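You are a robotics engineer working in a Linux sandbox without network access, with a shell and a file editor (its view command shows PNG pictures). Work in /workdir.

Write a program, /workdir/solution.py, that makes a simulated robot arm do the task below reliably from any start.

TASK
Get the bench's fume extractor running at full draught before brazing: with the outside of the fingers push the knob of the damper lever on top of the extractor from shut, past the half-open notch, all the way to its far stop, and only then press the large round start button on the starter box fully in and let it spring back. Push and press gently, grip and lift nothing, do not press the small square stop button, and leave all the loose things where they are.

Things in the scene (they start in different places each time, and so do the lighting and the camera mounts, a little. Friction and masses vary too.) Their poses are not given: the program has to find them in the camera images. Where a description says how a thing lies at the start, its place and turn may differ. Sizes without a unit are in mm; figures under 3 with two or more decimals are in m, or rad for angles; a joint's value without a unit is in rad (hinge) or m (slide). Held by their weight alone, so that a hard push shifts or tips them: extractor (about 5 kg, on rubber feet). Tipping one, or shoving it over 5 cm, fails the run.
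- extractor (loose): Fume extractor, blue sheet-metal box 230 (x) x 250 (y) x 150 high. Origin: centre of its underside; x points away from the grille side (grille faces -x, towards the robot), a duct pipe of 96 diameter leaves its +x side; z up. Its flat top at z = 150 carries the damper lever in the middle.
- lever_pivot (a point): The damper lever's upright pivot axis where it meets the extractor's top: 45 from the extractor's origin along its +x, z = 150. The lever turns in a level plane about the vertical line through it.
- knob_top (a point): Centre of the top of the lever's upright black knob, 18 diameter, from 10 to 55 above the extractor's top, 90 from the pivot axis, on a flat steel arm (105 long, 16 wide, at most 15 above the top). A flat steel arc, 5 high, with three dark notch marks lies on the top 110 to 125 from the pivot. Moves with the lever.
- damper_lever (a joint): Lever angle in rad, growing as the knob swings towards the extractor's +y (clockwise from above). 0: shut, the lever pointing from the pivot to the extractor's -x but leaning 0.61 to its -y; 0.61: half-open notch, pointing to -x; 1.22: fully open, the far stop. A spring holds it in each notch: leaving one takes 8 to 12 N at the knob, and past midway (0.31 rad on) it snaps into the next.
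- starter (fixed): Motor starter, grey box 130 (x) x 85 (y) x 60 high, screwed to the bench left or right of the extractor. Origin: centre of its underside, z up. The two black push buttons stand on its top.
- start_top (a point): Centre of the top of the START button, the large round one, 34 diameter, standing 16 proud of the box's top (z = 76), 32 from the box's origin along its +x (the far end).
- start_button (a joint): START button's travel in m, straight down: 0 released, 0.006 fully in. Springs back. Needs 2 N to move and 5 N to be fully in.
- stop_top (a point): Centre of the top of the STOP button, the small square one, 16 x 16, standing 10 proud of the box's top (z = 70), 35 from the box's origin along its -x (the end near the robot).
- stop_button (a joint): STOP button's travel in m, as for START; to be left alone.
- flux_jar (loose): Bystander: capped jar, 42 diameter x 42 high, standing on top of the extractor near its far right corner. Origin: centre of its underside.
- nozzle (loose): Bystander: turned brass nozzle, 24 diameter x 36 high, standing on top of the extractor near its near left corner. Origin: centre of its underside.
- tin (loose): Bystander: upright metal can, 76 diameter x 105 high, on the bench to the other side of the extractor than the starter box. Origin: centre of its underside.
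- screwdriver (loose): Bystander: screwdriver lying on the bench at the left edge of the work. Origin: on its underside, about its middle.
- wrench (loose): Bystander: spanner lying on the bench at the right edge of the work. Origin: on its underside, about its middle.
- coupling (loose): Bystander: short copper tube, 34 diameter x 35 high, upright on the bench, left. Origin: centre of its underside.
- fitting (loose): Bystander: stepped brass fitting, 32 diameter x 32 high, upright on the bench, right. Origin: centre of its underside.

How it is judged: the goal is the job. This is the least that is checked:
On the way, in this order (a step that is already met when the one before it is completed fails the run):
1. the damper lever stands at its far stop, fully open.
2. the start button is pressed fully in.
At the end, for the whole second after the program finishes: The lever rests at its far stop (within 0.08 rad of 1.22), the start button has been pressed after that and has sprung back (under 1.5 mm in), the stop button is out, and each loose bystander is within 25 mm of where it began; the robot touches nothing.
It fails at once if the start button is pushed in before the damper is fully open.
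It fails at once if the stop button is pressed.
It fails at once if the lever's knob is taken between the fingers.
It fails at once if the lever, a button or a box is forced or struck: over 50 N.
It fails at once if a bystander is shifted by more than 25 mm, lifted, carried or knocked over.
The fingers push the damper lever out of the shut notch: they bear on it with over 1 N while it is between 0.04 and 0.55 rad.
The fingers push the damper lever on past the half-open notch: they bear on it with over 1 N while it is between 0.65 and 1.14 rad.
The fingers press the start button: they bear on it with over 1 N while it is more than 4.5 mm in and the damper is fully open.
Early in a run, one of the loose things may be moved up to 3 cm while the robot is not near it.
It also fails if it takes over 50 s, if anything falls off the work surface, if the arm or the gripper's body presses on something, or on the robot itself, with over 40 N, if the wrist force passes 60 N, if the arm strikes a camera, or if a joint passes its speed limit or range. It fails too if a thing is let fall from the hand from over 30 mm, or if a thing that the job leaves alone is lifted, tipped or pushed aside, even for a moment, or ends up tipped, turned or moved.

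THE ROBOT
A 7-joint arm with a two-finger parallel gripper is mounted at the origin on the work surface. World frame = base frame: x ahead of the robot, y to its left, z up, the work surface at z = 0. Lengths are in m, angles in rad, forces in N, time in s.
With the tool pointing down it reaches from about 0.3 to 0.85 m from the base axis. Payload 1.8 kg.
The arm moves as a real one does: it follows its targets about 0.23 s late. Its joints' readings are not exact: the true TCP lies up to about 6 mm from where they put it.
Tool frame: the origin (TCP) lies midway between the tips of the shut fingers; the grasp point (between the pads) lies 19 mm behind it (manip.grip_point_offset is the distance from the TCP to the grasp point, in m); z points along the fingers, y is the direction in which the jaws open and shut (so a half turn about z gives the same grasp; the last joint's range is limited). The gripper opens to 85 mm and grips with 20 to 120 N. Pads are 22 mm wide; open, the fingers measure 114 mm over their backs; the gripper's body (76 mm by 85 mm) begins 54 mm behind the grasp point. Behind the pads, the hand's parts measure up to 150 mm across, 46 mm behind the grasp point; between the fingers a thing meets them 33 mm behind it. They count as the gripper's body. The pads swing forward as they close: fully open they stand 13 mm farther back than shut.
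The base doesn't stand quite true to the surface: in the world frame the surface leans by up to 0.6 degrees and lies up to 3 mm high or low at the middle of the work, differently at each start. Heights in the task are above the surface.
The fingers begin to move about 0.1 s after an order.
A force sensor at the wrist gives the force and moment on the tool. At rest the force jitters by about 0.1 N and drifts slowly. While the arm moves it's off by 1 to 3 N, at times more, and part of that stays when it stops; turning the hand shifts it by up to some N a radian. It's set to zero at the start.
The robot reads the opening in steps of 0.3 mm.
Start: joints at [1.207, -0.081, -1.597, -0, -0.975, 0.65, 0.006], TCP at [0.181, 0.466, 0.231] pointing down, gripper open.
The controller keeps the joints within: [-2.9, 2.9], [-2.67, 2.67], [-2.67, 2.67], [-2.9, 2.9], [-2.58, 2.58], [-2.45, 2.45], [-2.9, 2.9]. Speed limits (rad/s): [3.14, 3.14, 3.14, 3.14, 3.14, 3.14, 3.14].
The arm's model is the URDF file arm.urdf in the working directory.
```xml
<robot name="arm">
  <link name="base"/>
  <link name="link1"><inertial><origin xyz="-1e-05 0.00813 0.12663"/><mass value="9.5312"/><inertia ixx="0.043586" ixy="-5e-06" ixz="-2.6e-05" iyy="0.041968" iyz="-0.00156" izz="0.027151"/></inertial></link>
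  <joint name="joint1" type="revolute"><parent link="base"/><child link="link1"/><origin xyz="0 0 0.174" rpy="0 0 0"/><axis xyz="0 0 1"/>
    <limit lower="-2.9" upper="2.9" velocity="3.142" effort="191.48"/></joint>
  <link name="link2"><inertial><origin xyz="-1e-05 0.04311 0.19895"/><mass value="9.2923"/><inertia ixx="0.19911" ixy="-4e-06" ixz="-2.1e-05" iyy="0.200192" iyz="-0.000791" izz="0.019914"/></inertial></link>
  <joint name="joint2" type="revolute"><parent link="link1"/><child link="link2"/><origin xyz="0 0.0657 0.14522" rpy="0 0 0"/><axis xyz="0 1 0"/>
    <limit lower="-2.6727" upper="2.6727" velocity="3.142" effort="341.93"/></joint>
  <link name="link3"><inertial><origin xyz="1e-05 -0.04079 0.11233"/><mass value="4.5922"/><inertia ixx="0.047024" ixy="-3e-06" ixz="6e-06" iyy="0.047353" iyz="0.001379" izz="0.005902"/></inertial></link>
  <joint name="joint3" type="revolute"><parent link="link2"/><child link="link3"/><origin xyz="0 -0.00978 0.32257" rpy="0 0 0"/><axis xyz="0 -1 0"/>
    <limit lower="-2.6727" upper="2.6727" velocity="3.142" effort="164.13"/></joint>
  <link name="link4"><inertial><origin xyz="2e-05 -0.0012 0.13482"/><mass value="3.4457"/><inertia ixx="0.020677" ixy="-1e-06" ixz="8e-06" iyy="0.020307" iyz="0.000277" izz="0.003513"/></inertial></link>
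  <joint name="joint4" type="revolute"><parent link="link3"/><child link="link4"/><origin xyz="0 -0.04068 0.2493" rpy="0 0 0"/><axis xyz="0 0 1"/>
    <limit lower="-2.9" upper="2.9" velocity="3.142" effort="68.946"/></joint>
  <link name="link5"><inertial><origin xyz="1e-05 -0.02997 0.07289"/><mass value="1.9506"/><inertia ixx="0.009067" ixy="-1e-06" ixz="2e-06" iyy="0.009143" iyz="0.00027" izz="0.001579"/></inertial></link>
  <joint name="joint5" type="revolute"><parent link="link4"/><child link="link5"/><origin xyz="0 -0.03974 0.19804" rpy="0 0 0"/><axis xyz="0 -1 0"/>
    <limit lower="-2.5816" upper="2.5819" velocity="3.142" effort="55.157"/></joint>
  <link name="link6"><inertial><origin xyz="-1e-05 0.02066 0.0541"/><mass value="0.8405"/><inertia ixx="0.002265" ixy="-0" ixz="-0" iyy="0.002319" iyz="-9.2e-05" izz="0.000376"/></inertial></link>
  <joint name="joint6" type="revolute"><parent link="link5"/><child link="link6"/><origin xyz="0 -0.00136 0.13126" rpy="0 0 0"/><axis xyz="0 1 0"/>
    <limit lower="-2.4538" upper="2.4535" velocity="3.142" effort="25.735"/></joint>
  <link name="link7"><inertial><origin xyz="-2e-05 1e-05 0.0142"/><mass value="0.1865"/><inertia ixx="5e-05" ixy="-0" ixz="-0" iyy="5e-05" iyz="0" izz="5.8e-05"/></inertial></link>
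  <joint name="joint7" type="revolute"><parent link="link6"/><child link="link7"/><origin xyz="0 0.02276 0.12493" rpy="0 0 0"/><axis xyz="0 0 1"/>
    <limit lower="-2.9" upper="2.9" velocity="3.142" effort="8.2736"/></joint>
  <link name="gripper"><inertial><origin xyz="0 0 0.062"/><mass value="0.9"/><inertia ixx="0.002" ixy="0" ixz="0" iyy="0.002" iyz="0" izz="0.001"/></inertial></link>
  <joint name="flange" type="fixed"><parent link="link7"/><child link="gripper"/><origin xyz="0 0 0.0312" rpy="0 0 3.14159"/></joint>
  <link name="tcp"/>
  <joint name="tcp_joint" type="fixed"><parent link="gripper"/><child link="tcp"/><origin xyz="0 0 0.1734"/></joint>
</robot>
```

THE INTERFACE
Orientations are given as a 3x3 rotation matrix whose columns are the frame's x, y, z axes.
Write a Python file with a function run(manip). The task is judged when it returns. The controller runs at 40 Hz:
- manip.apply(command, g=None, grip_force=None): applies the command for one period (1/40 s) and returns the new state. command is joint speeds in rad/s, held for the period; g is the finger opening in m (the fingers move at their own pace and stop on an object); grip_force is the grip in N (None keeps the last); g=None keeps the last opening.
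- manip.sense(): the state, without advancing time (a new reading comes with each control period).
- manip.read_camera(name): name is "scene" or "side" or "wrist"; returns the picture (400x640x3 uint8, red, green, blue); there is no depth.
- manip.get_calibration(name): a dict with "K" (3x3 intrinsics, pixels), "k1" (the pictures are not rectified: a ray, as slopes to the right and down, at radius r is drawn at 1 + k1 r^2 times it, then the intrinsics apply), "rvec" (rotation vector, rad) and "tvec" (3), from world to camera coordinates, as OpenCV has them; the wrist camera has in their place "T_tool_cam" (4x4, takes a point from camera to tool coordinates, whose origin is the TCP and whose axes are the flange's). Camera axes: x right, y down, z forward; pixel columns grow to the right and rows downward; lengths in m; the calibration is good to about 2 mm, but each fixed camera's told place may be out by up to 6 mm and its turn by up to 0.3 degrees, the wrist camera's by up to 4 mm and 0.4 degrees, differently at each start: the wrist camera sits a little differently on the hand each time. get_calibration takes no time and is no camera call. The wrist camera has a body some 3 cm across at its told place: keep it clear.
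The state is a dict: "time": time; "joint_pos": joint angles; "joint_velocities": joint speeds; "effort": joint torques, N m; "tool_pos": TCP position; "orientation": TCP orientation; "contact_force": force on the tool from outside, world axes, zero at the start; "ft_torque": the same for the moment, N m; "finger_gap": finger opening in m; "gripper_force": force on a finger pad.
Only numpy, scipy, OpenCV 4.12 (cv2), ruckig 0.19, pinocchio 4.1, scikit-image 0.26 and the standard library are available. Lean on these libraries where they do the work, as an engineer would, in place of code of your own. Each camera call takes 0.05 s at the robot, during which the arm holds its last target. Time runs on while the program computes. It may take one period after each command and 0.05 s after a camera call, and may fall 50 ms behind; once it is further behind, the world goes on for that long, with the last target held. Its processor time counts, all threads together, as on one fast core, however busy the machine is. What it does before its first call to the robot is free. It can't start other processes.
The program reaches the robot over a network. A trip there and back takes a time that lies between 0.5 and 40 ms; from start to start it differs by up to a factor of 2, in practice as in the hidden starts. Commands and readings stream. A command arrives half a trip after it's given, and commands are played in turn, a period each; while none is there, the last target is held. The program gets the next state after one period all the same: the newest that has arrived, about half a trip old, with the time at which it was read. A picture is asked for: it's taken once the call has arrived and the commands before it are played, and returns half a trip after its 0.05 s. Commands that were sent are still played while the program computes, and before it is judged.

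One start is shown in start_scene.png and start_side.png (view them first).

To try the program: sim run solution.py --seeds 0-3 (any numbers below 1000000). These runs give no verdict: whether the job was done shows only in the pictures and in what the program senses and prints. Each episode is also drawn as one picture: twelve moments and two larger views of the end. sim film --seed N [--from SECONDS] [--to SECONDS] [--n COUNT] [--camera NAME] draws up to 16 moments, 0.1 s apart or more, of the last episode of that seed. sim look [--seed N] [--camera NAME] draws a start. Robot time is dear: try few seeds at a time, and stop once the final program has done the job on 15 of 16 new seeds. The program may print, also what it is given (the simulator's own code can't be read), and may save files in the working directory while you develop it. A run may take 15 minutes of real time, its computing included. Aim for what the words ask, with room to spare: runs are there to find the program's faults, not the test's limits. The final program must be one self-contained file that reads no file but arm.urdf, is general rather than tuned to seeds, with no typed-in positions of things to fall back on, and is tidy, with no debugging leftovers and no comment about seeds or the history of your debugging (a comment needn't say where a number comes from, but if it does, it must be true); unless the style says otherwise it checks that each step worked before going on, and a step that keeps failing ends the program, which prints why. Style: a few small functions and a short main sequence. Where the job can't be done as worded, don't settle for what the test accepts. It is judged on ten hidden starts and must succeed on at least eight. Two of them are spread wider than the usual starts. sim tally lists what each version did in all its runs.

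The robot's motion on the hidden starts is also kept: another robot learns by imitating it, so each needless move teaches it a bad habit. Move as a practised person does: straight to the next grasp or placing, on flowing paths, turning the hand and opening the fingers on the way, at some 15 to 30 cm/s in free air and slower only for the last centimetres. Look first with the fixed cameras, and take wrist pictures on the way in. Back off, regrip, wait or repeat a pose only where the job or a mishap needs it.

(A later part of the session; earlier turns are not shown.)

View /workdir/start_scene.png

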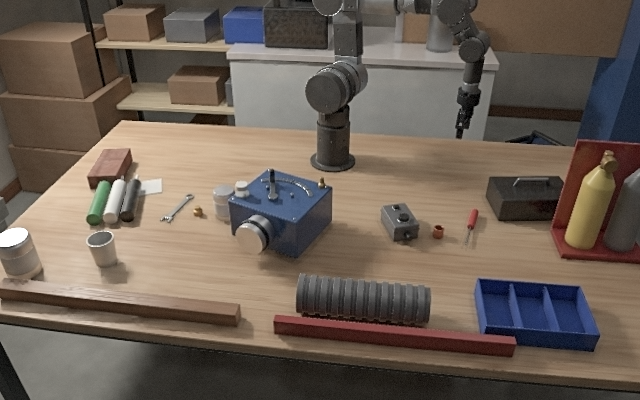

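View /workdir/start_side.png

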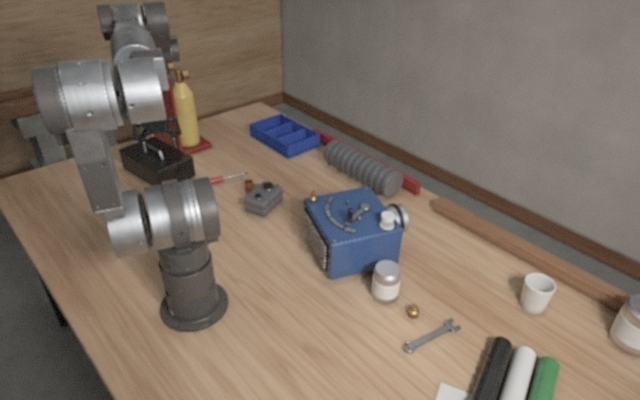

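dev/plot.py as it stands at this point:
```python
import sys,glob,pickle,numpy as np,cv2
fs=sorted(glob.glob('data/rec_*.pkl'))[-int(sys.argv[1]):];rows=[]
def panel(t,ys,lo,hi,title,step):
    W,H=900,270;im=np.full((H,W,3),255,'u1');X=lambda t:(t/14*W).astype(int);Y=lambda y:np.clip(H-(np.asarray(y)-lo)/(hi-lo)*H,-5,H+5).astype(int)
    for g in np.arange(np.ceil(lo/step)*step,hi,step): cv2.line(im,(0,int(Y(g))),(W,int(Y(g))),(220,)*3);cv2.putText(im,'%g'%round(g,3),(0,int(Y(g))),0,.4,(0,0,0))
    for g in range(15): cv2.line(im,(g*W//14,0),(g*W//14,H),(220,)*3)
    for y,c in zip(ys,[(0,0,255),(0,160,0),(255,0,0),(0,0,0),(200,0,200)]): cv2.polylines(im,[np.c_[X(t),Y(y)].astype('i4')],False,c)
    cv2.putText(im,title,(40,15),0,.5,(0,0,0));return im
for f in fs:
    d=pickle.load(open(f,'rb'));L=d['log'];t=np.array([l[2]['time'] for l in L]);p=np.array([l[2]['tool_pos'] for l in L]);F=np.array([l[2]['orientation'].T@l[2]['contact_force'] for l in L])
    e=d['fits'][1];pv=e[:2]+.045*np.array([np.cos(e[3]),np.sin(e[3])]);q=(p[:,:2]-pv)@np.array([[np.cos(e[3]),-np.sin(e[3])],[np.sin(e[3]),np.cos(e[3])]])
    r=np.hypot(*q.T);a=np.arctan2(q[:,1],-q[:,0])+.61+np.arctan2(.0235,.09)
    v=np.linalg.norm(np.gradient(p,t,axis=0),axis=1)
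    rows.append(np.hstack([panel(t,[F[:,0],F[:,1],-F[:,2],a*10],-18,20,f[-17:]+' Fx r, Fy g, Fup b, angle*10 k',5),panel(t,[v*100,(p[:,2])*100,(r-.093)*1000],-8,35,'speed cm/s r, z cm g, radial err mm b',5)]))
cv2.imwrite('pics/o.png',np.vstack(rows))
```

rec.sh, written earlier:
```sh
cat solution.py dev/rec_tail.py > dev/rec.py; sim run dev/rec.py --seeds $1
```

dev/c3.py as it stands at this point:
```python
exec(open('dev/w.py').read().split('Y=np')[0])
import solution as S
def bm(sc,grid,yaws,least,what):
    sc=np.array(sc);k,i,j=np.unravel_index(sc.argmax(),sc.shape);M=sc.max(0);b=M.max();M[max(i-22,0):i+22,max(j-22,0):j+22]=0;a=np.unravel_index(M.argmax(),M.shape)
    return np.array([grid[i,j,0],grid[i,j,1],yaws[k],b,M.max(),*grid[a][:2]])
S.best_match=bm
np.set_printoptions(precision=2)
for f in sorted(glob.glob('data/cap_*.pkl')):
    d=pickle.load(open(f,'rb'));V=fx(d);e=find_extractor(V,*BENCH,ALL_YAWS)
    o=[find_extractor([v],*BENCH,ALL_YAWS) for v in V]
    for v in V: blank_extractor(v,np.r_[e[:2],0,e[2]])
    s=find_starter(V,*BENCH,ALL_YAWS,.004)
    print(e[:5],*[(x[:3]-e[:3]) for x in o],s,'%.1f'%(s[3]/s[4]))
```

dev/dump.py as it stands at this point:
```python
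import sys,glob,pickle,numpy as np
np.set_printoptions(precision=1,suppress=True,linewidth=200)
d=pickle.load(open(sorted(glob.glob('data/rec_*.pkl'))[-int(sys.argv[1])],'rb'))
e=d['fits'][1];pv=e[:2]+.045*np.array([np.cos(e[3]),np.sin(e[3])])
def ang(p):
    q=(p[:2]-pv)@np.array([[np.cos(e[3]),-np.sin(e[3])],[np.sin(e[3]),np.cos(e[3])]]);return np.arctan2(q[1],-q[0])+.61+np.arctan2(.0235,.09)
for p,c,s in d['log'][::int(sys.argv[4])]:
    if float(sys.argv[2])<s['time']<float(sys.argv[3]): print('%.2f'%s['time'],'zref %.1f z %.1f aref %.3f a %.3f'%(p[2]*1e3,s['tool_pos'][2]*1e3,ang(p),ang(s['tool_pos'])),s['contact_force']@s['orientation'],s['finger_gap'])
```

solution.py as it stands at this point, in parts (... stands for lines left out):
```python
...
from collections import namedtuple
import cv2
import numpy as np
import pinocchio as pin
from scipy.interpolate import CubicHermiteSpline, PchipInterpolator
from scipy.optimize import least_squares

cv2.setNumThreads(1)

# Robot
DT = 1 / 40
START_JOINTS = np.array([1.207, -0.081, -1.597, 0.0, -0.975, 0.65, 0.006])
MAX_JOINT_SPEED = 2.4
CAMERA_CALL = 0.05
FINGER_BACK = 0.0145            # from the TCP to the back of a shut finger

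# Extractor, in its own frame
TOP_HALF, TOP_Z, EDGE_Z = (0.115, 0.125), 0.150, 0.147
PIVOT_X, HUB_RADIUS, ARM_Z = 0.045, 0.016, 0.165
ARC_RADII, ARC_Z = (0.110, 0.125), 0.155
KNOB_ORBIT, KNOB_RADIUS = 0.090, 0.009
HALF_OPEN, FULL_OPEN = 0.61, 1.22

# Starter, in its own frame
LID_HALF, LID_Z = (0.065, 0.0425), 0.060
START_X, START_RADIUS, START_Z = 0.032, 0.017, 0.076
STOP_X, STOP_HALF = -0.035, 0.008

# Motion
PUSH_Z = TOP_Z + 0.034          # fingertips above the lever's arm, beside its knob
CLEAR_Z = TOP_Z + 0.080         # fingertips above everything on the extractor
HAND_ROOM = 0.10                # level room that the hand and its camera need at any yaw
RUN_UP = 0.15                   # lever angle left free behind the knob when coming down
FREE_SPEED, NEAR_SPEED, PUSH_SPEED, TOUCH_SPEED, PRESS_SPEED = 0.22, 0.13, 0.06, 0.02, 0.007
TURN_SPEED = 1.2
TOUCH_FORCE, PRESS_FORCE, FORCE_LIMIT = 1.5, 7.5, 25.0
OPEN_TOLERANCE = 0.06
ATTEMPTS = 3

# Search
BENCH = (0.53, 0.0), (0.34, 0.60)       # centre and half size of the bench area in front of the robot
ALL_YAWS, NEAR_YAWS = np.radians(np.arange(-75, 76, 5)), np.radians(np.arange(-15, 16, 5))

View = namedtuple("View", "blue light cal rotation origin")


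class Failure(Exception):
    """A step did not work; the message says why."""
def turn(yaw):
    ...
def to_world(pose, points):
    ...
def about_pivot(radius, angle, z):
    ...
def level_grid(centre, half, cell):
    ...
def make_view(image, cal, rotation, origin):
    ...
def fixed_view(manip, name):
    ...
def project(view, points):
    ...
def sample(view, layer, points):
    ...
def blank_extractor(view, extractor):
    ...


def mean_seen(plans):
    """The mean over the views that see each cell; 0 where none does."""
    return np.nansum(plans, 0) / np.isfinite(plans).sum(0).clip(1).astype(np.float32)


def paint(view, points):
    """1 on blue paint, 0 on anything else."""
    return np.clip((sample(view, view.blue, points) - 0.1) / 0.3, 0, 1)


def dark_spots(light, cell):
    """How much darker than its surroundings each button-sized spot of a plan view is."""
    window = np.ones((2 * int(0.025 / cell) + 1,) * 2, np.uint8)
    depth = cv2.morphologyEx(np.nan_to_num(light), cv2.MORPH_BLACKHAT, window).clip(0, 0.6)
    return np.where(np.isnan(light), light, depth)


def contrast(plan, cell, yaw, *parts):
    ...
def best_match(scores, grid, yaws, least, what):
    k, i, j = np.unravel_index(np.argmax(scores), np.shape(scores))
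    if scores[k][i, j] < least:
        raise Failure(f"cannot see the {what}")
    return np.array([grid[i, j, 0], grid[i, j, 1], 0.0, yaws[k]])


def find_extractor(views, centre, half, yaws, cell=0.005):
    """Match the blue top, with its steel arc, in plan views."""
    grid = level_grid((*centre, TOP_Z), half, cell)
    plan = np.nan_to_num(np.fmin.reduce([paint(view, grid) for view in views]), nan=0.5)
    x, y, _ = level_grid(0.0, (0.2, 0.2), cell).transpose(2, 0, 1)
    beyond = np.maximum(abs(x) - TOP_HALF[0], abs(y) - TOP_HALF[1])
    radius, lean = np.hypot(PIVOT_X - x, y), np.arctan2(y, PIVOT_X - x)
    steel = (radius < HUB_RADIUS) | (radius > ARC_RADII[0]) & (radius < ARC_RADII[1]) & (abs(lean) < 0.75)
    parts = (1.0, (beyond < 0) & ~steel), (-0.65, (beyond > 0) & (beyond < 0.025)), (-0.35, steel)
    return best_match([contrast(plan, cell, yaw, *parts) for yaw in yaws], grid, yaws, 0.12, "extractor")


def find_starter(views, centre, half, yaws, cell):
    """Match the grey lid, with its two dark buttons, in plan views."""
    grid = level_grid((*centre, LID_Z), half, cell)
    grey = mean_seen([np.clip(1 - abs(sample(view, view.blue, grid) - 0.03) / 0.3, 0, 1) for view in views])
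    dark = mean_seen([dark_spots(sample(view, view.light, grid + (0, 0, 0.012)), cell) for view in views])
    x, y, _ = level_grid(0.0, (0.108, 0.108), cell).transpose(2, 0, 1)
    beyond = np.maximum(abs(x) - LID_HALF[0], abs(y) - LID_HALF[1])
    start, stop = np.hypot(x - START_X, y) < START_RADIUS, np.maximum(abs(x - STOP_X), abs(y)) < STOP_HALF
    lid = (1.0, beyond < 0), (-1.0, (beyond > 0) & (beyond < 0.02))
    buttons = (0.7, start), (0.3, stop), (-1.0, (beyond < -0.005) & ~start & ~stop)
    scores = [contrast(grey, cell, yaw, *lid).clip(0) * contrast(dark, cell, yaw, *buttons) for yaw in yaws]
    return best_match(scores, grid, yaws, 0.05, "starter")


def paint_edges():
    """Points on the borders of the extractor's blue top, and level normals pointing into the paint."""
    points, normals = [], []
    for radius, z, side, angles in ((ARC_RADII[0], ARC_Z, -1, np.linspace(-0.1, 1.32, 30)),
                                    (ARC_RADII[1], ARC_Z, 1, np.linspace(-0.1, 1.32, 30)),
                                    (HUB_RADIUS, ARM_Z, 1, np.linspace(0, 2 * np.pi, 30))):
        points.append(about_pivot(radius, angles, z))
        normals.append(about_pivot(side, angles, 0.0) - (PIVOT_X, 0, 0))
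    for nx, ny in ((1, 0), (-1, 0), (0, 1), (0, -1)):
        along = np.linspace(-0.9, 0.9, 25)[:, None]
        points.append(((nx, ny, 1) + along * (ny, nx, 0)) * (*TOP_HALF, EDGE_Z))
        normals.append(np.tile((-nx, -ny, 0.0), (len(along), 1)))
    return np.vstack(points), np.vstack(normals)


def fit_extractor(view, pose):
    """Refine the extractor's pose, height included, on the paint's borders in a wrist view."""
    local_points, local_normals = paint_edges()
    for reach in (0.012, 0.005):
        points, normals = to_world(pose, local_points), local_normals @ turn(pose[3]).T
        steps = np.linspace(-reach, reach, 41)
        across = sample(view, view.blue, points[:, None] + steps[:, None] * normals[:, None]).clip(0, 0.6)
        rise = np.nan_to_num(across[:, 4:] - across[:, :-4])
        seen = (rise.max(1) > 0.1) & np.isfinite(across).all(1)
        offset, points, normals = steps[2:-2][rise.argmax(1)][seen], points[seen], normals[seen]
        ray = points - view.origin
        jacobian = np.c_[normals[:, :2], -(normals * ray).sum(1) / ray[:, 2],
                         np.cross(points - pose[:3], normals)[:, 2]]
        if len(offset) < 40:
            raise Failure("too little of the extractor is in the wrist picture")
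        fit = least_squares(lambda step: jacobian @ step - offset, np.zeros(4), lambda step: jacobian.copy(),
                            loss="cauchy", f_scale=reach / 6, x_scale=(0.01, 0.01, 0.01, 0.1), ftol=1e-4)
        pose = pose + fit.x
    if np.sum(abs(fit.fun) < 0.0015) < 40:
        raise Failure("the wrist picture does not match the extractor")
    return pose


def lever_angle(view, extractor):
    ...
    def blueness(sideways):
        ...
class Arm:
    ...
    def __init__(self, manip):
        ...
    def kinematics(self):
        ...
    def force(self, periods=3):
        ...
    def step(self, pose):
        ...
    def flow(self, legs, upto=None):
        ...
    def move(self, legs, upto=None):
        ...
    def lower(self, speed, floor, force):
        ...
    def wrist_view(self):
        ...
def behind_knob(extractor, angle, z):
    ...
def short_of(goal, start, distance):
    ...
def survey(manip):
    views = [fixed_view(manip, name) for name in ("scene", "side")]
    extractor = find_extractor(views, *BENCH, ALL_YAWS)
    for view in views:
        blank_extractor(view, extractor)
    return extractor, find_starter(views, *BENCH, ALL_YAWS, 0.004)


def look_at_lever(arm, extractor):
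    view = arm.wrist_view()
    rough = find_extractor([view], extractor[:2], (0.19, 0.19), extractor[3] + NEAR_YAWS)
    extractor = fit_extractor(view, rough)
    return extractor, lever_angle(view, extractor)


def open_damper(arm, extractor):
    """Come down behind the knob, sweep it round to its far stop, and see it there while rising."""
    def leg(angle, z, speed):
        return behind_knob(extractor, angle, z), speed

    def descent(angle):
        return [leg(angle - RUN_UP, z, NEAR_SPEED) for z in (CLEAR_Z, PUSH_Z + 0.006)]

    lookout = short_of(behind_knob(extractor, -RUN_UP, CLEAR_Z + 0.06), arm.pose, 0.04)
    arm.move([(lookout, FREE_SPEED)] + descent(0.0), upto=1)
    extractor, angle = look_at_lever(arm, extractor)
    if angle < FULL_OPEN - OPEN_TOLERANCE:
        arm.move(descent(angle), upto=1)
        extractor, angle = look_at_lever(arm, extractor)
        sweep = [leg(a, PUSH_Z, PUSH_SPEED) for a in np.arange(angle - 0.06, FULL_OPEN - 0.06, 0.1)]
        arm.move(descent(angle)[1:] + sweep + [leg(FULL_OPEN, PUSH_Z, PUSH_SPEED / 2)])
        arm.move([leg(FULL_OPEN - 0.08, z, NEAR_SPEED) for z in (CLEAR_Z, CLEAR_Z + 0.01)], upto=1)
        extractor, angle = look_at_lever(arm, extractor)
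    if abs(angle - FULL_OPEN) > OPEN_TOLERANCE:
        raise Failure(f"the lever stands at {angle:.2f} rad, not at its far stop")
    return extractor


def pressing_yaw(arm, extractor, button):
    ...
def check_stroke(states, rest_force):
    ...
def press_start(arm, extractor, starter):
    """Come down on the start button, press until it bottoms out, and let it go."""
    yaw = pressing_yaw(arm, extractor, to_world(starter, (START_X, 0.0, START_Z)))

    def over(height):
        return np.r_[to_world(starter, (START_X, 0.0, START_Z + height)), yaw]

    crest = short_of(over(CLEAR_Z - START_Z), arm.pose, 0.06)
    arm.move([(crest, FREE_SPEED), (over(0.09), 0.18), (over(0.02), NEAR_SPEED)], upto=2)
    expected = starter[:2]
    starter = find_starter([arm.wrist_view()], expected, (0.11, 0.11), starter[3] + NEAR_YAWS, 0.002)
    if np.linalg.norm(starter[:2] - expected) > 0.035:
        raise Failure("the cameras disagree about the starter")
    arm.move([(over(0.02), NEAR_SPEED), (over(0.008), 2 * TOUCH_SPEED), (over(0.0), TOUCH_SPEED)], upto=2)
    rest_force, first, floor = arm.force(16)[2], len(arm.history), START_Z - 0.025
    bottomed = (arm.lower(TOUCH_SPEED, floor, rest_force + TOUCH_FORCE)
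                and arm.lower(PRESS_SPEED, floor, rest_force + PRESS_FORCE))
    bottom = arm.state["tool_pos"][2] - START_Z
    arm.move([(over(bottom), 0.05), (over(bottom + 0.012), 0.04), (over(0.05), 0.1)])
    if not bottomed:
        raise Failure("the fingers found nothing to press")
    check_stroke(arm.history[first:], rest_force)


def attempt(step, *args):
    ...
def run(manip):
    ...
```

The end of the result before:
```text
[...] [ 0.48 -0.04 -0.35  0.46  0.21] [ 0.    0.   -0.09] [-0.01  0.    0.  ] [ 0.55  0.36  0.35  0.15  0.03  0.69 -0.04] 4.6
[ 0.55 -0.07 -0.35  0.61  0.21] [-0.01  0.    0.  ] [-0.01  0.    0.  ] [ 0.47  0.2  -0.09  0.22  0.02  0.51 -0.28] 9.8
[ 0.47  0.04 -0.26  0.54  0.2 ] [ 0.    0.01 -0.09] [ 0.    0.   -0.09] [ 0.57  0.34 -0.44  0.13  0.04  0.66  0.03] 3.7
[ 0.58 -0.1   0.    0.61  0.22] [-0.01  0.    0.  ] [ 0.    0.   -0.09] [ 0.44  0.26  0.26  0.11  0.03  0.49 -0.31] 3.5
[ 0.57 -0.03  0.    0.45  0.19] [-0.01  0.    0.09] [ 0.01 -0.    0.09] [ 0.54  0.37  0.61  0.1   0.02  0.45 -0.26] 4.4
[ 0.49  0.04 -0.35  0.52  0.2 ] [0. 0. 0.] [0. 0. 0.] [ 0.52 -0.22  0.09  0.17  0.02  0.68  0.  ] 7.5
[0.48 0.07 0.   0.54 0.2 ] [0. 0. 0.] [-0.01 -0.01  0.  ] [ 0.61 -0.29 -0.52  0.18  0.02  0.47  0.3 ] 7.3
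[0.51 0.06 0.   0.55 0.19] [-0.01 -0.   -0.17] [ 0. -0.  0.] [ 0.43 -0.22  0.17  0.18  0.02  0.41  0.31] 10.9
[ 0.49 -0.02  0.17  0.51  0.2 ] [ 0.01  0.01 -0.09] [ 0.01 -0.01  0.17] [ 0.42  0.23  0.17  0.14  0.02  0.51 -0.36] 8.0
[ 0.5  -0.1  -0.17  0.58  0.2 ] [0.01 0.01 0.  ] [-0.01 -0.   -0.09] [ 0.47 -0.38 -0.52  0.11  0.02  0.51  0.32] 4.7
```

```bash
cd /workdir; python3 - <<'E'
s=open('solution.py').read()
s=s.replace('''    k, i, j = np.unravel_index(np.argmax(scores), np.shape(scores))
    if scores[k][i, j] < least:''','''    scores = np.array(scores) * (np.hypot(grid[..., 0], grid[..., 1]) < REACH)
    k, i, j = np.unravel_index(scores.argmax(), scores.shape)
    if scores[k, i, j] < least:''')
s=s.replace("MAX_JOINT_SPEED = 2.4\n","REACH = 0.82\nMAX_JOINT_SPEED = 2.4\n")
s=s.replace('''    plan = np.nan_to_num(np.fmin.reduce([paint(view, grid) for view in views]), nan=0.5)
''','''    plans = [np.clip((sample(view, view.blue, grid) - 0.08) / 0.25, 0, 1) for view in views]
    plan = np.nan_to_num(np.mean(plans, 0), nan=0.5)
''')
a=s.index("def paint(");b=s.index("def dark_spots");s=s[:a]+s[b:]
s=s.replace('''def find_starter(views, centre, half, yaws, cell):
    """Match the grey lid, with its two dark buttons, in plan views."""''','''def find_starter(views, extractor, centre, half, yaws, cell):
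    """Match the grey lid, with its two dark buttons, in plan views to the extractor's left and right."""''')
a=s.index("    buttons = (0.7");b=s.index("def paint_edges")
s=s[:a]+'''    buttons = (0.7, start), (0.3, stop), (-1.0, (beyond < -0.005) & ~start & ~stop)
    aside = abs((grid - extractor[:3]) @ turn(extractor[3])[:, 1]) > TOP_HALF[1] + 0.02
    scores = [aside * contrast(grey, cell, yaw, *lid).clip(0) * contrast(dark, cell, yaw, *buttons) for yaw in yaws]
    return best_match(scores, grid, yaws, 0.04, "starter")


'''+s[b:]
s=s.replace("find_starter(views, *BENCH","find_starter(views, extractor, *BENCH").replace("find_starter([arm.wrist_view()], expected","find_starter([arm.wrist_view()], extractor, expected")
open('solution.py','w').write(s)
E
cat > dev/c3.py <<'E'
exec(open('dev/w.py').read().split('Y=np')[0])
import solution as S
def bm(sc,grid,yaws,least,what):
    sc=np.array(sc)*(np.hypot(grid[...,0],grid[...,1])<REACH);k,i,j=np.unravel_index(sc.argmax(),sc.shape);M=sc.max(0);b=M.max();M[max(i-22,0):i+22,max(j-22,0):j+22]=0;a=np.unravel_index(M.argmax(),M.shape)
    return np.array([grid[i,j,0],grid[i,j,1],yaws[k],b,M.max(),*grid[a][:2]])
S.best_match=bm
np.set_printoptions(precision=2)
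for f in sorted(glob.glob('data/cap_*.pkl')):
    d=pickle.load(open(f,'rb'));V=fx(d);e=find_extractor(V,*BENCH,ALL_YAWS);E=np.r_[e[:2],0,e[2]]
    g=find_extractor([V[0]._replace(blue=V[0].blue*.15),V[1]],*BENCH,ALL_YAWS)
    for v in V: blank_extractor(v,E)
    s=find_starter(V,E,*BENCH,ALL_YAWS,.004)
    c=project(V[1],np.array([s[0],s[1],.05])).astype(int);V[1].blue[c[1]-40:c[1]+40,c[0]-40:c[0]+40]=0;V[1].light[c[1]-40:c[1]+40,c[0]-40:c[0]+40]=4.7
    o=find_starter(V,E,*BENCH,ALL_YAWS,.004)
    print(e[:5],'glare',g[:3]-e[:3],g[3:5],s,'%.1f'%(s[3]/s[4]),'blocked',o[:2]-s[:2],o[3:5])
E
python3 dev/c3.py
```

```text
[0.5  0.12 0.52 0.36 0.2 ] glare [ 0.    0.   -0.09] [0.26 0.2 ] [ 0.51 -0.27 -0.17  0.11  0.05  0.48  0.33] 2.4 blocked [-0.03  0.6 ] [0.05 0.04]
[ 0.54  0.07 -0.35  0.42  0.22] glare [ 0.   -0.   -0.09] [0.22 0.2 ] [ 0.53 -0.38  0.35  0.23  0.02  0.78  0.24] 12.5 blocked [0. 0.] [0.05 0.02]
[ 0.59 -0.05 -0.35  0.53  0.22] glare [0. 0. 0.] [0.27 0.19] [ 0.41 -0.38 -0.79  0.19  0.03  0.8   0.12] 6.5 blocked [0.01 0.01] [0.05 0.03]
[ 0.56 -0.08  0.    0.42  0.21] glare [ 0.   -0.01  0.17] [0.22 0.19] [ 0.51 -0.32 -0.52  0.12  0.03  0.48  0.26] 4.5 blocked [0.01 0.  ] [0.03 0.03]
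[ 0.57 -0.08 -0.35  0.48  0.23] glare [0.01 0.01 0.  ] [0.25 0.2 ] [ 0.51 -0.34  0.09  0.19  0.03  0.79  0.11] 7.1 blocked [0. 0.] [0.04 0.03]
[ 0.5   0.06 -0.17  0.47  0.2 ] glare [0.01 0.01 0.  ] [0.27 0.2 ] [ 0.45  0.35  0.26  0.2   0.02  0.42 -0.6 ] 11.5 blocked [ 0. -0.] [0.05 0.02]
[ 0.58 -0.04 -0.26  0.42  0.23] glare [0.09 0.45 0.26] [0.22 0.2 ] [ 0.4   0.36 -0.17  0.2   0.03  0.44 -0.32] 7.2 blocked [ 0. -0.] [0.06 0.03]
[ 0.53  0.07 -0.26  0.45  0.22] glare [0.01 0.   0.  ] [0.24 0.18] [ 0.57 -0.24  0.    0.17  0.02  0.39 -0.59] 10.6 blocked [0. 0.] [0.05 0.02]
[ 0.59 -0.03 -0.35  0.5   0.22] glare [0. 0. 0.] [0.25 0.22] [ 0.46 -0.24  0.    0.11  0.02  0.81  0.12] 5.0 blocked [0.35 0.36] [0.02 0.02]
[0.45 0.01 0.35 0.5  0.24] glare [-0.01  0.   -0.09] [0.3  0.24] [ 0.63  0.25 -0.26  0.13  0.01  0.49 -0.28] 10.2 blocked [0. 0.] [0.06 0.01]
[ 0.59 -0.03  0.35  0.51  0.23] glare [-0.  0.  0.] [0.28 0.19] [ 0.43  0.42  0.79  0.11  0.02  0.42 -0.3 ] 7.3 blocked [ 0.01 -0.  ] [0.05 0.02]
[ 0.51  0.04 -0.35  0.51  0.21] glare [0.   0.01 0.  ] [0.25 0.19] [ 0.41  0.37 -0.09  0.14  0.01  0.51 -0.27] 11.3 blocked [ 0.01 -0.  ] [0.05 0.01]
[ 0.55  0.1  -0.17  0.41  0.22] glare [-0.01  0.   -0.09] [0.22 0.22] [ 0.57 -0.18 -0.26  0.13  0.03  0.46  0.32] 4.9 blocked [0.01 0.  ] [0.04 0.03]
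[ 0.59 -0.01  0.35  0.49  0.22] glare [ 0.   -0.01  0.  ] [0.25 0.21] [ 0.44  0.38  0.52  0.09  0.02  0.48 -0.24] 5.1 blocked [0.01 0.  ] [0.04 0.02]
[ 0.59  0.04 -0.26  0.47  0.22] glare [-0. -0.  0.] [0.23 0.2 ] [ 0.47 -0.26 -0.09  0.14  0.01  0.41  0.3 ] 10.6 blocked [0.01 0.01] [0.05 0.02]
[ 0.48  0.07 -0.52  0.48  0.21] glare [-0.01 -0.02  0.17] [0.24 0.21] [ 0.4   0.35  0.    0.12  0.04  0.47 -0.25] 3.1 blocked [0.01 0.  ] [0.07 0.04]
[ 0.48 -0.07 -0.17  0.48  0.19] glare [-0.01  0.    0.  ] [0.27 0.19] [ 0.43  0.32  0.17  0.17  0.03  0.47 -0.35] 5.2 blocked [0.01 0.  ] [0.06 0.03]
[ 0.53 -0.04 -0.17  0.44  0.23] glare [ 0.   -0.01  0.  ] [0.21 0.21] [ 0.37 -0.36 -0.17  0.14  0.02  0.53  0.26] 7.5 blocked [0.01 0.01] [0.04 0.02]
[ 0.48 -0.04 -0.35  0.48  0.22] glare [0. 0. 0.] [0.25 0.22] [ 0.55  0.36  0.35  0.15  0.02  0.43 -0.34] 6.1 blocked [ 0.01 -0.  ] [0.04 0.02]
[ 0.54 -0.07 -0.35  0.49  0.22] glare [ 0. -0.  0.] [0.26 0.19] [ 0.47  0.2  -0.09  0.22  0.02  0.51 -0.28] 10.1 blocked [0. 0.] [0.06 0.03]
[ 0.47  0.05 -0.35  0.46  0.23] glare [ 0.   -0.01  0.  ] [0.23 0.2 ] [ 0.57  0.34 -0.44  0.13  0.02  0.55 -0.28] 8.2 blocked [0. 0.] [0.06 0.02]
[ 0.58 -0.1   0.    0.5   0.23] glare [ 0.    0.01 -0.09] [0.25 0.2 ] [ 0.44  0.26  0.26  0.11  0.03  0.49 -0.31] 3.5 blocked [0.02 0.01] [0.06 0.03]
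[ 0.57 -0.03  0.09  0.52  0.22] glare [0.01 0.   0.  ] [0.3  0.22] [ 0.54  0.37  0.61  0.1   0.02  0.45 -0.26] 4.3 blocked [0.01 0.  ] [0.03 0.02]
[ 0.49  0.04 -0.35  0.49  0.21] glare [-0.01  0.    0.  ] [0.24 0.2 ] [ 0.52 -0.22  0.09  0.17  0.02  0.5   0.32] 7.7 blocked [0.01 0.  ] [0.06 0.02]
[0.47 0.07 0.   0.46 0.21] glare [ 0.   -0.01  0.  ] [0.24 0.19] [ 0.61 -0.29 -0.52  0.18  0.02  0.47  0.3 ] 7.9 blocked [0.01 0.  ] [0.06 0.03]
[ 0.51  0.05 -0.17  0.49  0.21] glare [0.01 0.   0.17] [0.25 0.19] [ 0.43 -0.22  0.17  0.18  0.02  0.41  0.31] 10.8 blocked [0.01 0.  ] [0.04 0.02]
[ 0.5  -0.03  0.35  0.45  0.21] glare [ 0. -0.  0.] [0.23 0.19] [ 0.42  0.23  0.17  0.13  0.02  0.51 -0.36] 7.5 blocked [0.02 0.01] [0.06 0.02]
[ 0.5  -0.1  -0.26  0.49  0.2 ] glare [-0.01 -0.    0.  ] [0.26 0.19] [ 0.47 -0.38 -0.52  0.11  0.02  0.51  0.32] 4.7 blocked [0.01 0.  ] [0.05 0.02]
```

```bash
cd /workdir; python3 - <<'E'
s=open('solution.py').read()
s=s.replace("for reach in (0.012, 0.005):","for reach in (0.015, 0.008, 0.004):")
s=s.replace("PUSH_Z = TOP_Z + 0.034 ","PUSH_Z = TOP_Z + 0.038 ")
s=s.replace("np.arange(-15, 16, 5)","np.arange(-20, 21, 5)")
s=s.replace('''def look_at_lever(arm, extractor):
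''','''def look_at_lever(arm, extractor, turns=(0.0,)):
    """The extractor's pose, sought near the given one at these extra yaws, and the lever's angle."""
''').replace("(0.19, 0.19), extractor[3] + NEAR_YAWS)","(0.19, 0.19), extractor[3] + np.array(turns))")
s=s.replace('''upto=1)
    extractor, angle = look_at_lever(arm, extractor)
    if angle <''','''upto=1)
    extractor, angle = look_at_lever(arm, extractor, NEAR_YAWS)
    if angle <''')
open('solution.py','w').write(s)
E
cat > dev/w3.py <<'E'
exec(open('dev/w.py').read().split('Y=np')[0])
rng=np.random.default_rng(0);np.set_printoptions(precision=3)
class A:
    def wrist_view(s): return s.v
for f in sorted(glob.glob('data/rec_*.pkl'))[-int(sys.argv[1]):]:
    d=pickle.load(open(f,'rb'));W=[p for p in d['pics'] if p[0]=='wrist'];o=[]
    for k in range(3):
        _,im,st,c=W[k];a=A();a.v=wv({'c_wrist':c},im,st);R=[]
        for i in range(12):
            p=d['fits'][k]+rng.uniform(-1,1,4)*((.045,.045,0,.25) if k==0 else (.03,.03,0,.04))
            try: e,an=look_at_lever(a,p,NEAR_YAWS if k==0 else (0.,));R.append(np.r_[e,an])
            except Failure as x: print(k,x)
        o.append(np.ptp(R,axis=0))
    print(f[-10:],*o)
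E
python3 dev/w3.py 6
python3 - <<'E'
s=open('/workdir/solution.py').read()
s=s.replace("HAND_ROOM = 0.10","HAND_ROOM = 0.90")
s=s.replace("        arm.move(descent(angle)[1:] + sweep + [leg(FULL_OPEN, PUSH_Z, PUSH_SPEED / 2)])\n        arm.move([leg(FULL_OPEN - 0.08,","        end = FULL_OPEN if angle > .3 else .55\n        sweep = sweep if angle > .3 else sweep[:6]\n        arm.move(descent(angle)[1:] + sweep + [leg(end, PUSH_Z, PUSH_SPEED / 2)])\n        arm.move([leg(end - 0.08,")
open('/workdir/dev/forced.py','w').write(s+open('/workdir/dev/rec_tail.py').read())
E
sim run dev/forced.py --seeds 5-6
```

```text
827122.pkl [0.    0.    0.    0.001 0.005] [0.    0.    0.    0.001 0.   ] [0.    0.    0.    0.002 0.   ]
827196.pkl [0.    0.    0.    0.001 0.   ] [0.    0.    0.    0.001 0.   ] [0.    0.    0.    0.001 0.   ]
991505.pkl [0.    0.    0.    0.001 0.   ] [0.    0.    0.    0.001 0.   ] [0.    0.    0.    0.001 0.   ]
991680.pkl [0. 0. 0. 0. 0.] [0.    0.    0.    0.002 0.   ] [0.    0.    0.    0.002 0.005]
991785.pkl [0.    0.    0.    0.001 0.   ] [0.    0.    0.    0.001 0.   ] [0.    0.    0.    0.001 0.   ]
993577.pkl [0.    0.    0.    0.002 0.   ] [0.    0.    0.    0.001 0.   ] [0.    0.    0.    0.001 0.005]
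seed 5: ran (14.88 s, 0.29 s of it while the program computed)
  peaks (forces smoothed over 0.04 s; joint_speed as a share of its limit): {'wrist_N': 11.73, 'joint_speed': 0.33}
  printed:
    open_damper: the lever stands at 0.59 rad, not at its far stop
    Done: the damper is fully open and the start button has been pressed and released.
    ext[ 0.58  -0.035 -0.262] s=0.42 | sta[ 0.398  0.364 -0.175] s=0.20 | ext[ 0.595 -0.04  -0.175] s=0.49 | fit[ 0.597 -0.04  -0.007 -0.182] a=0.005 | ext[ 0.597 -0.035 -0.182] s=0.48 | fit[ 0.596 -0.038 -0.006 -0.179] a=-0.010 | ext[ 0.596 -0.038 -0.179] s=0.39 | fit[ 0.596 -0.04  -0.004 -0.185] a=0.590 | ext[ 0.595 -0.045 -0.087] s=0.56 | fit[ 0.596 -0.04  -0.006 -0.182] a=0.605 | ext[ 0.596 -0.04  -0.182] s=0.56 | fit[ 0.596 -0.04  -0.006 -0.181] a=0.600 | ext[ 0.591 -0.04  -0.181] s=0.37 | fit[ 0.594 -0.041 -0.004 -0.176] a=1.205 | sta[ 0.414  0.37  -0.175] s=0.24 | bottom 0.0735 rest -0.1 peak 12.5 in 3.8 out 2.7 n=4
    data/rec_1799214203373.pkl
seed 6: ran (14.04 s, 0.35 s of it while the program computed)
  peaks (forces smoothed over 0.04 s; joint_speed as a share of its limit): {'wrist_N': 11.44, 'joint_speed': 0.39}
  printed:
    open_damper: the lever stands at 0.61 rad, not at its far stop
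    Done: the damper is fully open and the start button has been pressed and released.
    ext[ 0.5    0.055 -0.175] s=0.47 | sta[0.454 0.352 0.262] s=0.20 | ext[ 0.5    0.04  -0.087] s=0.60 | fit[ 0.502  0.043  0.003 -0.107] a=0.010 | ext[ 0.497  0.048 -0.107] s=0.53 | fit[ 0.501  0.045  0.003 -0.105] a=-0.010 | ext[ 0.496  0.045 -0.105] s=0.45 | fit[ 0.5    0.045  0.003 -0.104] a=0.605 | ext[0.495 0.04  0.   ] s=0.60 | fit[ 0.5    0.045  0.003 -0.106] a=0.605 | ext[ 0.495  0.045 -0.106] s=0.60 | fit[ 0.5    0.045  0.003 -0.106] a=0.605 | ext[ 0.495  0.05  -0.106] s=0.44 | fit[ 0.5    0.045  0.004 -0.104] a=1.215 | sta[0.456 0.35  0.262] s=0.35 | bottom 0.0742 rest 0.0 peak 11.2 in 4.0 out 3.7 n=3
    data/rec_1799214202400.pkl
seed 5 drawn, picture: /workdir/pics/film_39_5.png
seed 6 drawn, picture: /workdir/pics/film_39_6.png
2 run
```

View /workdir/pics/film_39_5.png

```bash
cd /workdir; sh dev/rec.sh 8-13; python3 dev/plot.py 6
```

View /workdir/pics/o.png

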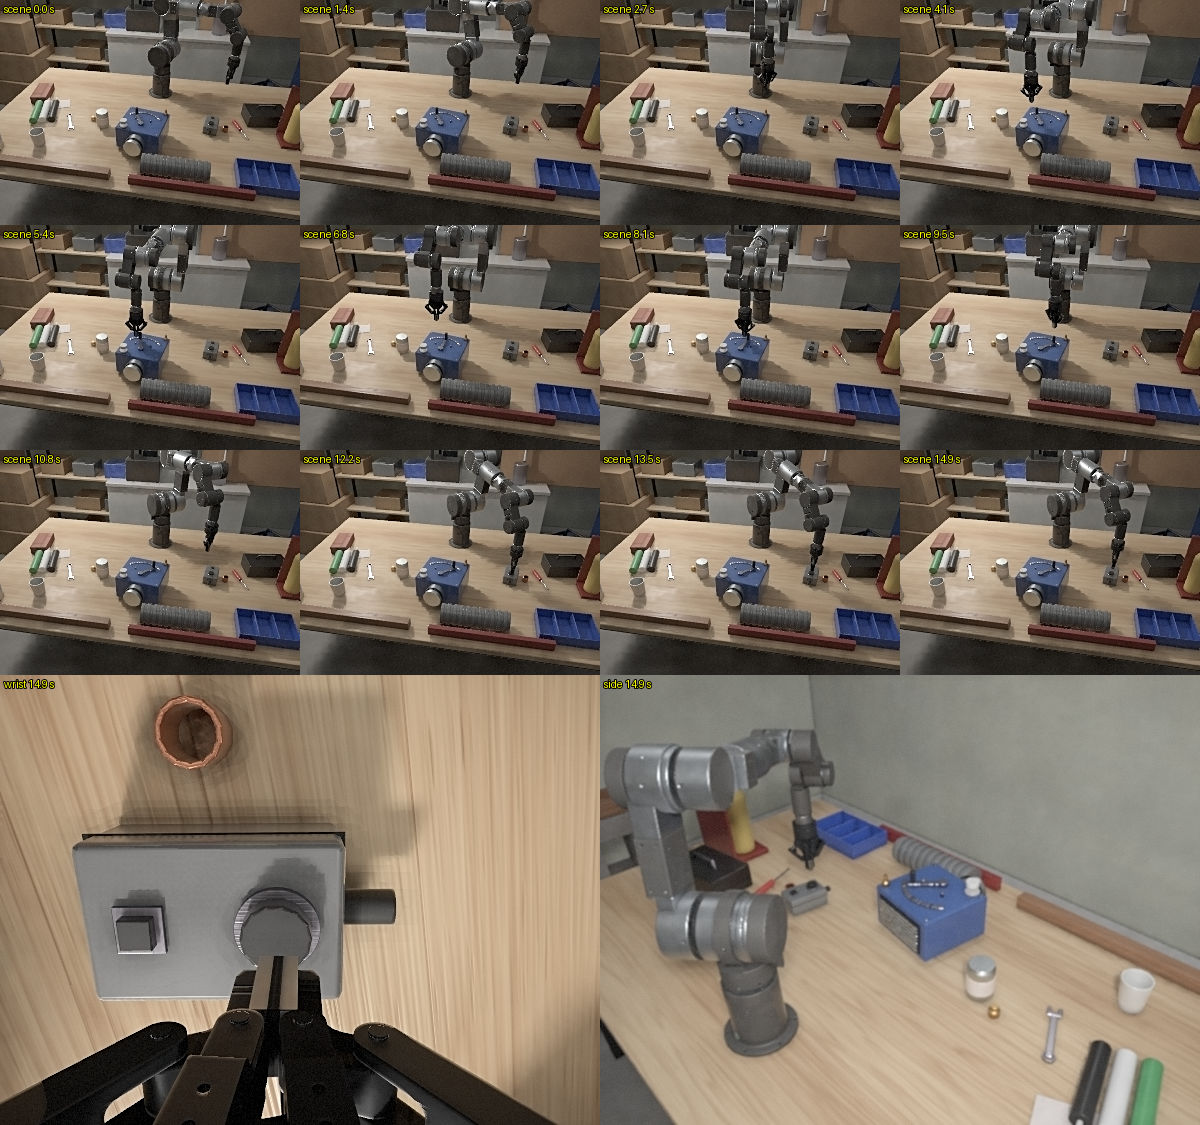

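```text
seed 8: ran (12.36 s, 0.28 s of it while the program computed)
  peaks (forces smoothed over 0.04 s; joint_speed as a share of its limit): {'wrist_N': 11.79, 'joint_speed': 0.27}
  printed:
    Done: the damper is fully open and the start button has been pressed and released.
    ext[0.45  0.005 0.349] s=0.50 | sta[ 0.626  0.248 -0.262] s=0.13 | ext[0.445 0.01  0.262] s=0.60 | fit[ 0.447  0.012 -0.002  0.225] a=0.010 | ext[0.447 0.012 0.225] s=0.51 | fit[ 0.446  0.014 -0.003  0.22 ] a=0.000 | ext[0.446 0.014 0.22 ] s=0.40 | fit[ 0.448  0.015 -0.     0.223] a=1.225 | sta[ 0.618  0.246 -0.175] s=0.23 | bottom 0.0701 rest -0.5 peak 9.8 in 4.3 out 2.8 n=2
    data/rec_1799214226428.pkl
seed 9: ran (13.52 s, 0.27 s of it while the program computed)
  peaks (forces smoothed over 0.04 s; joint_speed as a share of its limit): {'wrist_N': 11.5, 'joint_speed': 0.25}
  printed:
    Done: the damper is fully open and the start button has been pressed and released.
    ext[ 0.595 -0.025  0.349] s=0.51 | sta[0.43  0.424 0.785] s=0.11 | ext[ 0.6   -0.025  0.175] s=0.60 | fit[ 0.602 -0.027 -0.004  0.218] a=0.010 | ext[ 0.602 -0.027  0.218] s=0.52 | fit[ 0.601 -0.026 -0.004  0.213] a=-0.010 | ext[ 0.596 -0.026  0.213] s=0.37 | fit[ 0.599 -0.028 -0.001  0.216] a=1.230 | sta[0.44  0.418 0.785] s=0.21 | bottom 0.0690 rest -0.6 peak 11.0 in 4.1 out 3.9 n=3
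    data/rec_1799214227130.pkl
seed 10: ran (12.34 s, 0.31 s of it while the program computed)
  peaks (forces smoothed over 0.04 s; joint_speed as a share of its limit): {'wrist_N': 10.9, 'joint_speed': 0.26}
  printed:
    Done: the damper is fully open and the start button has been pressed and released.
    ext[ 0.595 -0.03  -0.349] s=0.50 | sta[ 0.462 -0.24   0.   ] s=0.11 | ext[ 0.595 -0.05  -0.262] s=0.54 | fit[ 0.595 -0.049 -0.004 -0.285] a=0.010 | ext[ 0.595 -0.049 -0.285] s=0.50 | fit[ 0.594 -0.048 -0.004 -0.281] a=-0.010 | ext[ 0.599 -0.043 -0.281] s=0.40 | fit[ 0.599 -0.046 -0.003 -0.282] a=1.205 | sta[ 0.47  -0.254  0.   ] s=0.30 | bottom 0.0717 rest -0.7 peak 11.7 in 4.2 out 3.6 n=4
    data/rec_1799214225288.pkl
seed 11: ran (12.21 s, 0.28 s of it while the program computed)
  peaks (forces smoothed over 0.04 s; joint_speed as a share of its limit): {'wrist_N': 11.39, 'joint_speed': 0.26}
  printed:
    Done: the damper is fully open and the start button has been pressed and released.
    ext[ 0.505  0.045 -0.349] s=0.51 | sta[ 0.41   0.368 -0.087] s=0.14 | ext[ 0.505  0.035 -0.349] s=0.52 | fit[ 0.507  0.036 -0.006 -0.398] a=0.010 | ext[ 0.507  0.041 -0.398] s=0.50 | fit[ 0.505  0.038 -0.009 -0.379] a=0.005 | ext[ 0.505  0.048 -0.379] s=0.40 | fit[ 0.504  0.044 -0.005 -0.378] a=1.225 | sta[ 0.414  0.37  -0.087] s=0.21 | bottom 0.0671 rest -0.0 peak 10.8 in 4.2 out 3.6 n=3
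    data/rec_1799214226221.pkl
seed 12: ran (11.82 s, 0.27 s of it while the program computed)
  peaks (forces smoothed over 0.04 s; joint_speed as a share of its limit): {'wrist_N': 11.77, 'joint_speed': 0.25}
  printed:
    Done: the damper is fully open and the start button has been pressed and released.
    ext[ 0.55   0.1   -0.175] s=0.41 | sta[ 0.57  -0.18  -0.262] s=0.13 | ext[ 0.555  0.095 -0.262] s=0.53 | fit[ 0.556  0.093  0.001 -0.27 ] a=0.015 | ext[ 0.551  0.093 -0.27 ] s=0.51 | fit[ 0.555  0.093  0.001 -0.261] a=0.000 | ext[ 0.555  0.093 -0.261] s=0.39 | fit[ 0.555  0.091  0.002 -0.258] a=1.210 | sta[ 0.574 -0.194 -0.262] s=0.28 | bottom 0.0742 rest -0.4 peak 11.3 in 4.4 out 3.2 n=4
    data/rec_1799214237568.pkl
seed 13: ran (12.57 s, 0.31 s of it while the program computed)
  peaks (forces smoothed over 0.04 s; joint_speed as a share of its limit): {'wrist_N': 11.71, 'joint_speed': 0.25}
  printed:
    Done: the damper is fully open and the start button has been pressed and released.
    ext[ 0.595  0.04  -0.262] s=0.47 | sta[ 0.466 -0.256 -0.087] s=0.14 | ext[ 0.6    0.025 -0.175] s=0.50 | fit[ 0.602  0.028 -0.001 -0.196] a=0.010 | ext[ 0.602  0.028 -0.196] s=0.50 | fit[ 0.601  0.028 -0.002 -0.196] a=-0.005 | ext[ 0.596  0.033 -0.196] s=0.41 | fit[ 0.598  0.028  0.    -0.198] a=1.220 | sta[ 0.468 -0.264 -0.175] s=0.28 | bottom 0.0705 rest -0.3 peak 12.8 in 4.1 out 4.0 n=4
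    data/rec_1799214239385.pkl
seed 8 drawn, picture: /workdir/pics/film_45_8.png
seed 9 drawn, picture: /workdir/pics/film_45_9.png
seed 10 drawn, picture: /workdir/pics/film_45_10.png
seed 11 drawn, picture: /workdir/pics/film_45_11.png
seed 12 drawn, picture: /workdir/pics/film_45_12.png
seed 13 drawn, picture: /workdir/pics/film_45_13.png
6 run
```

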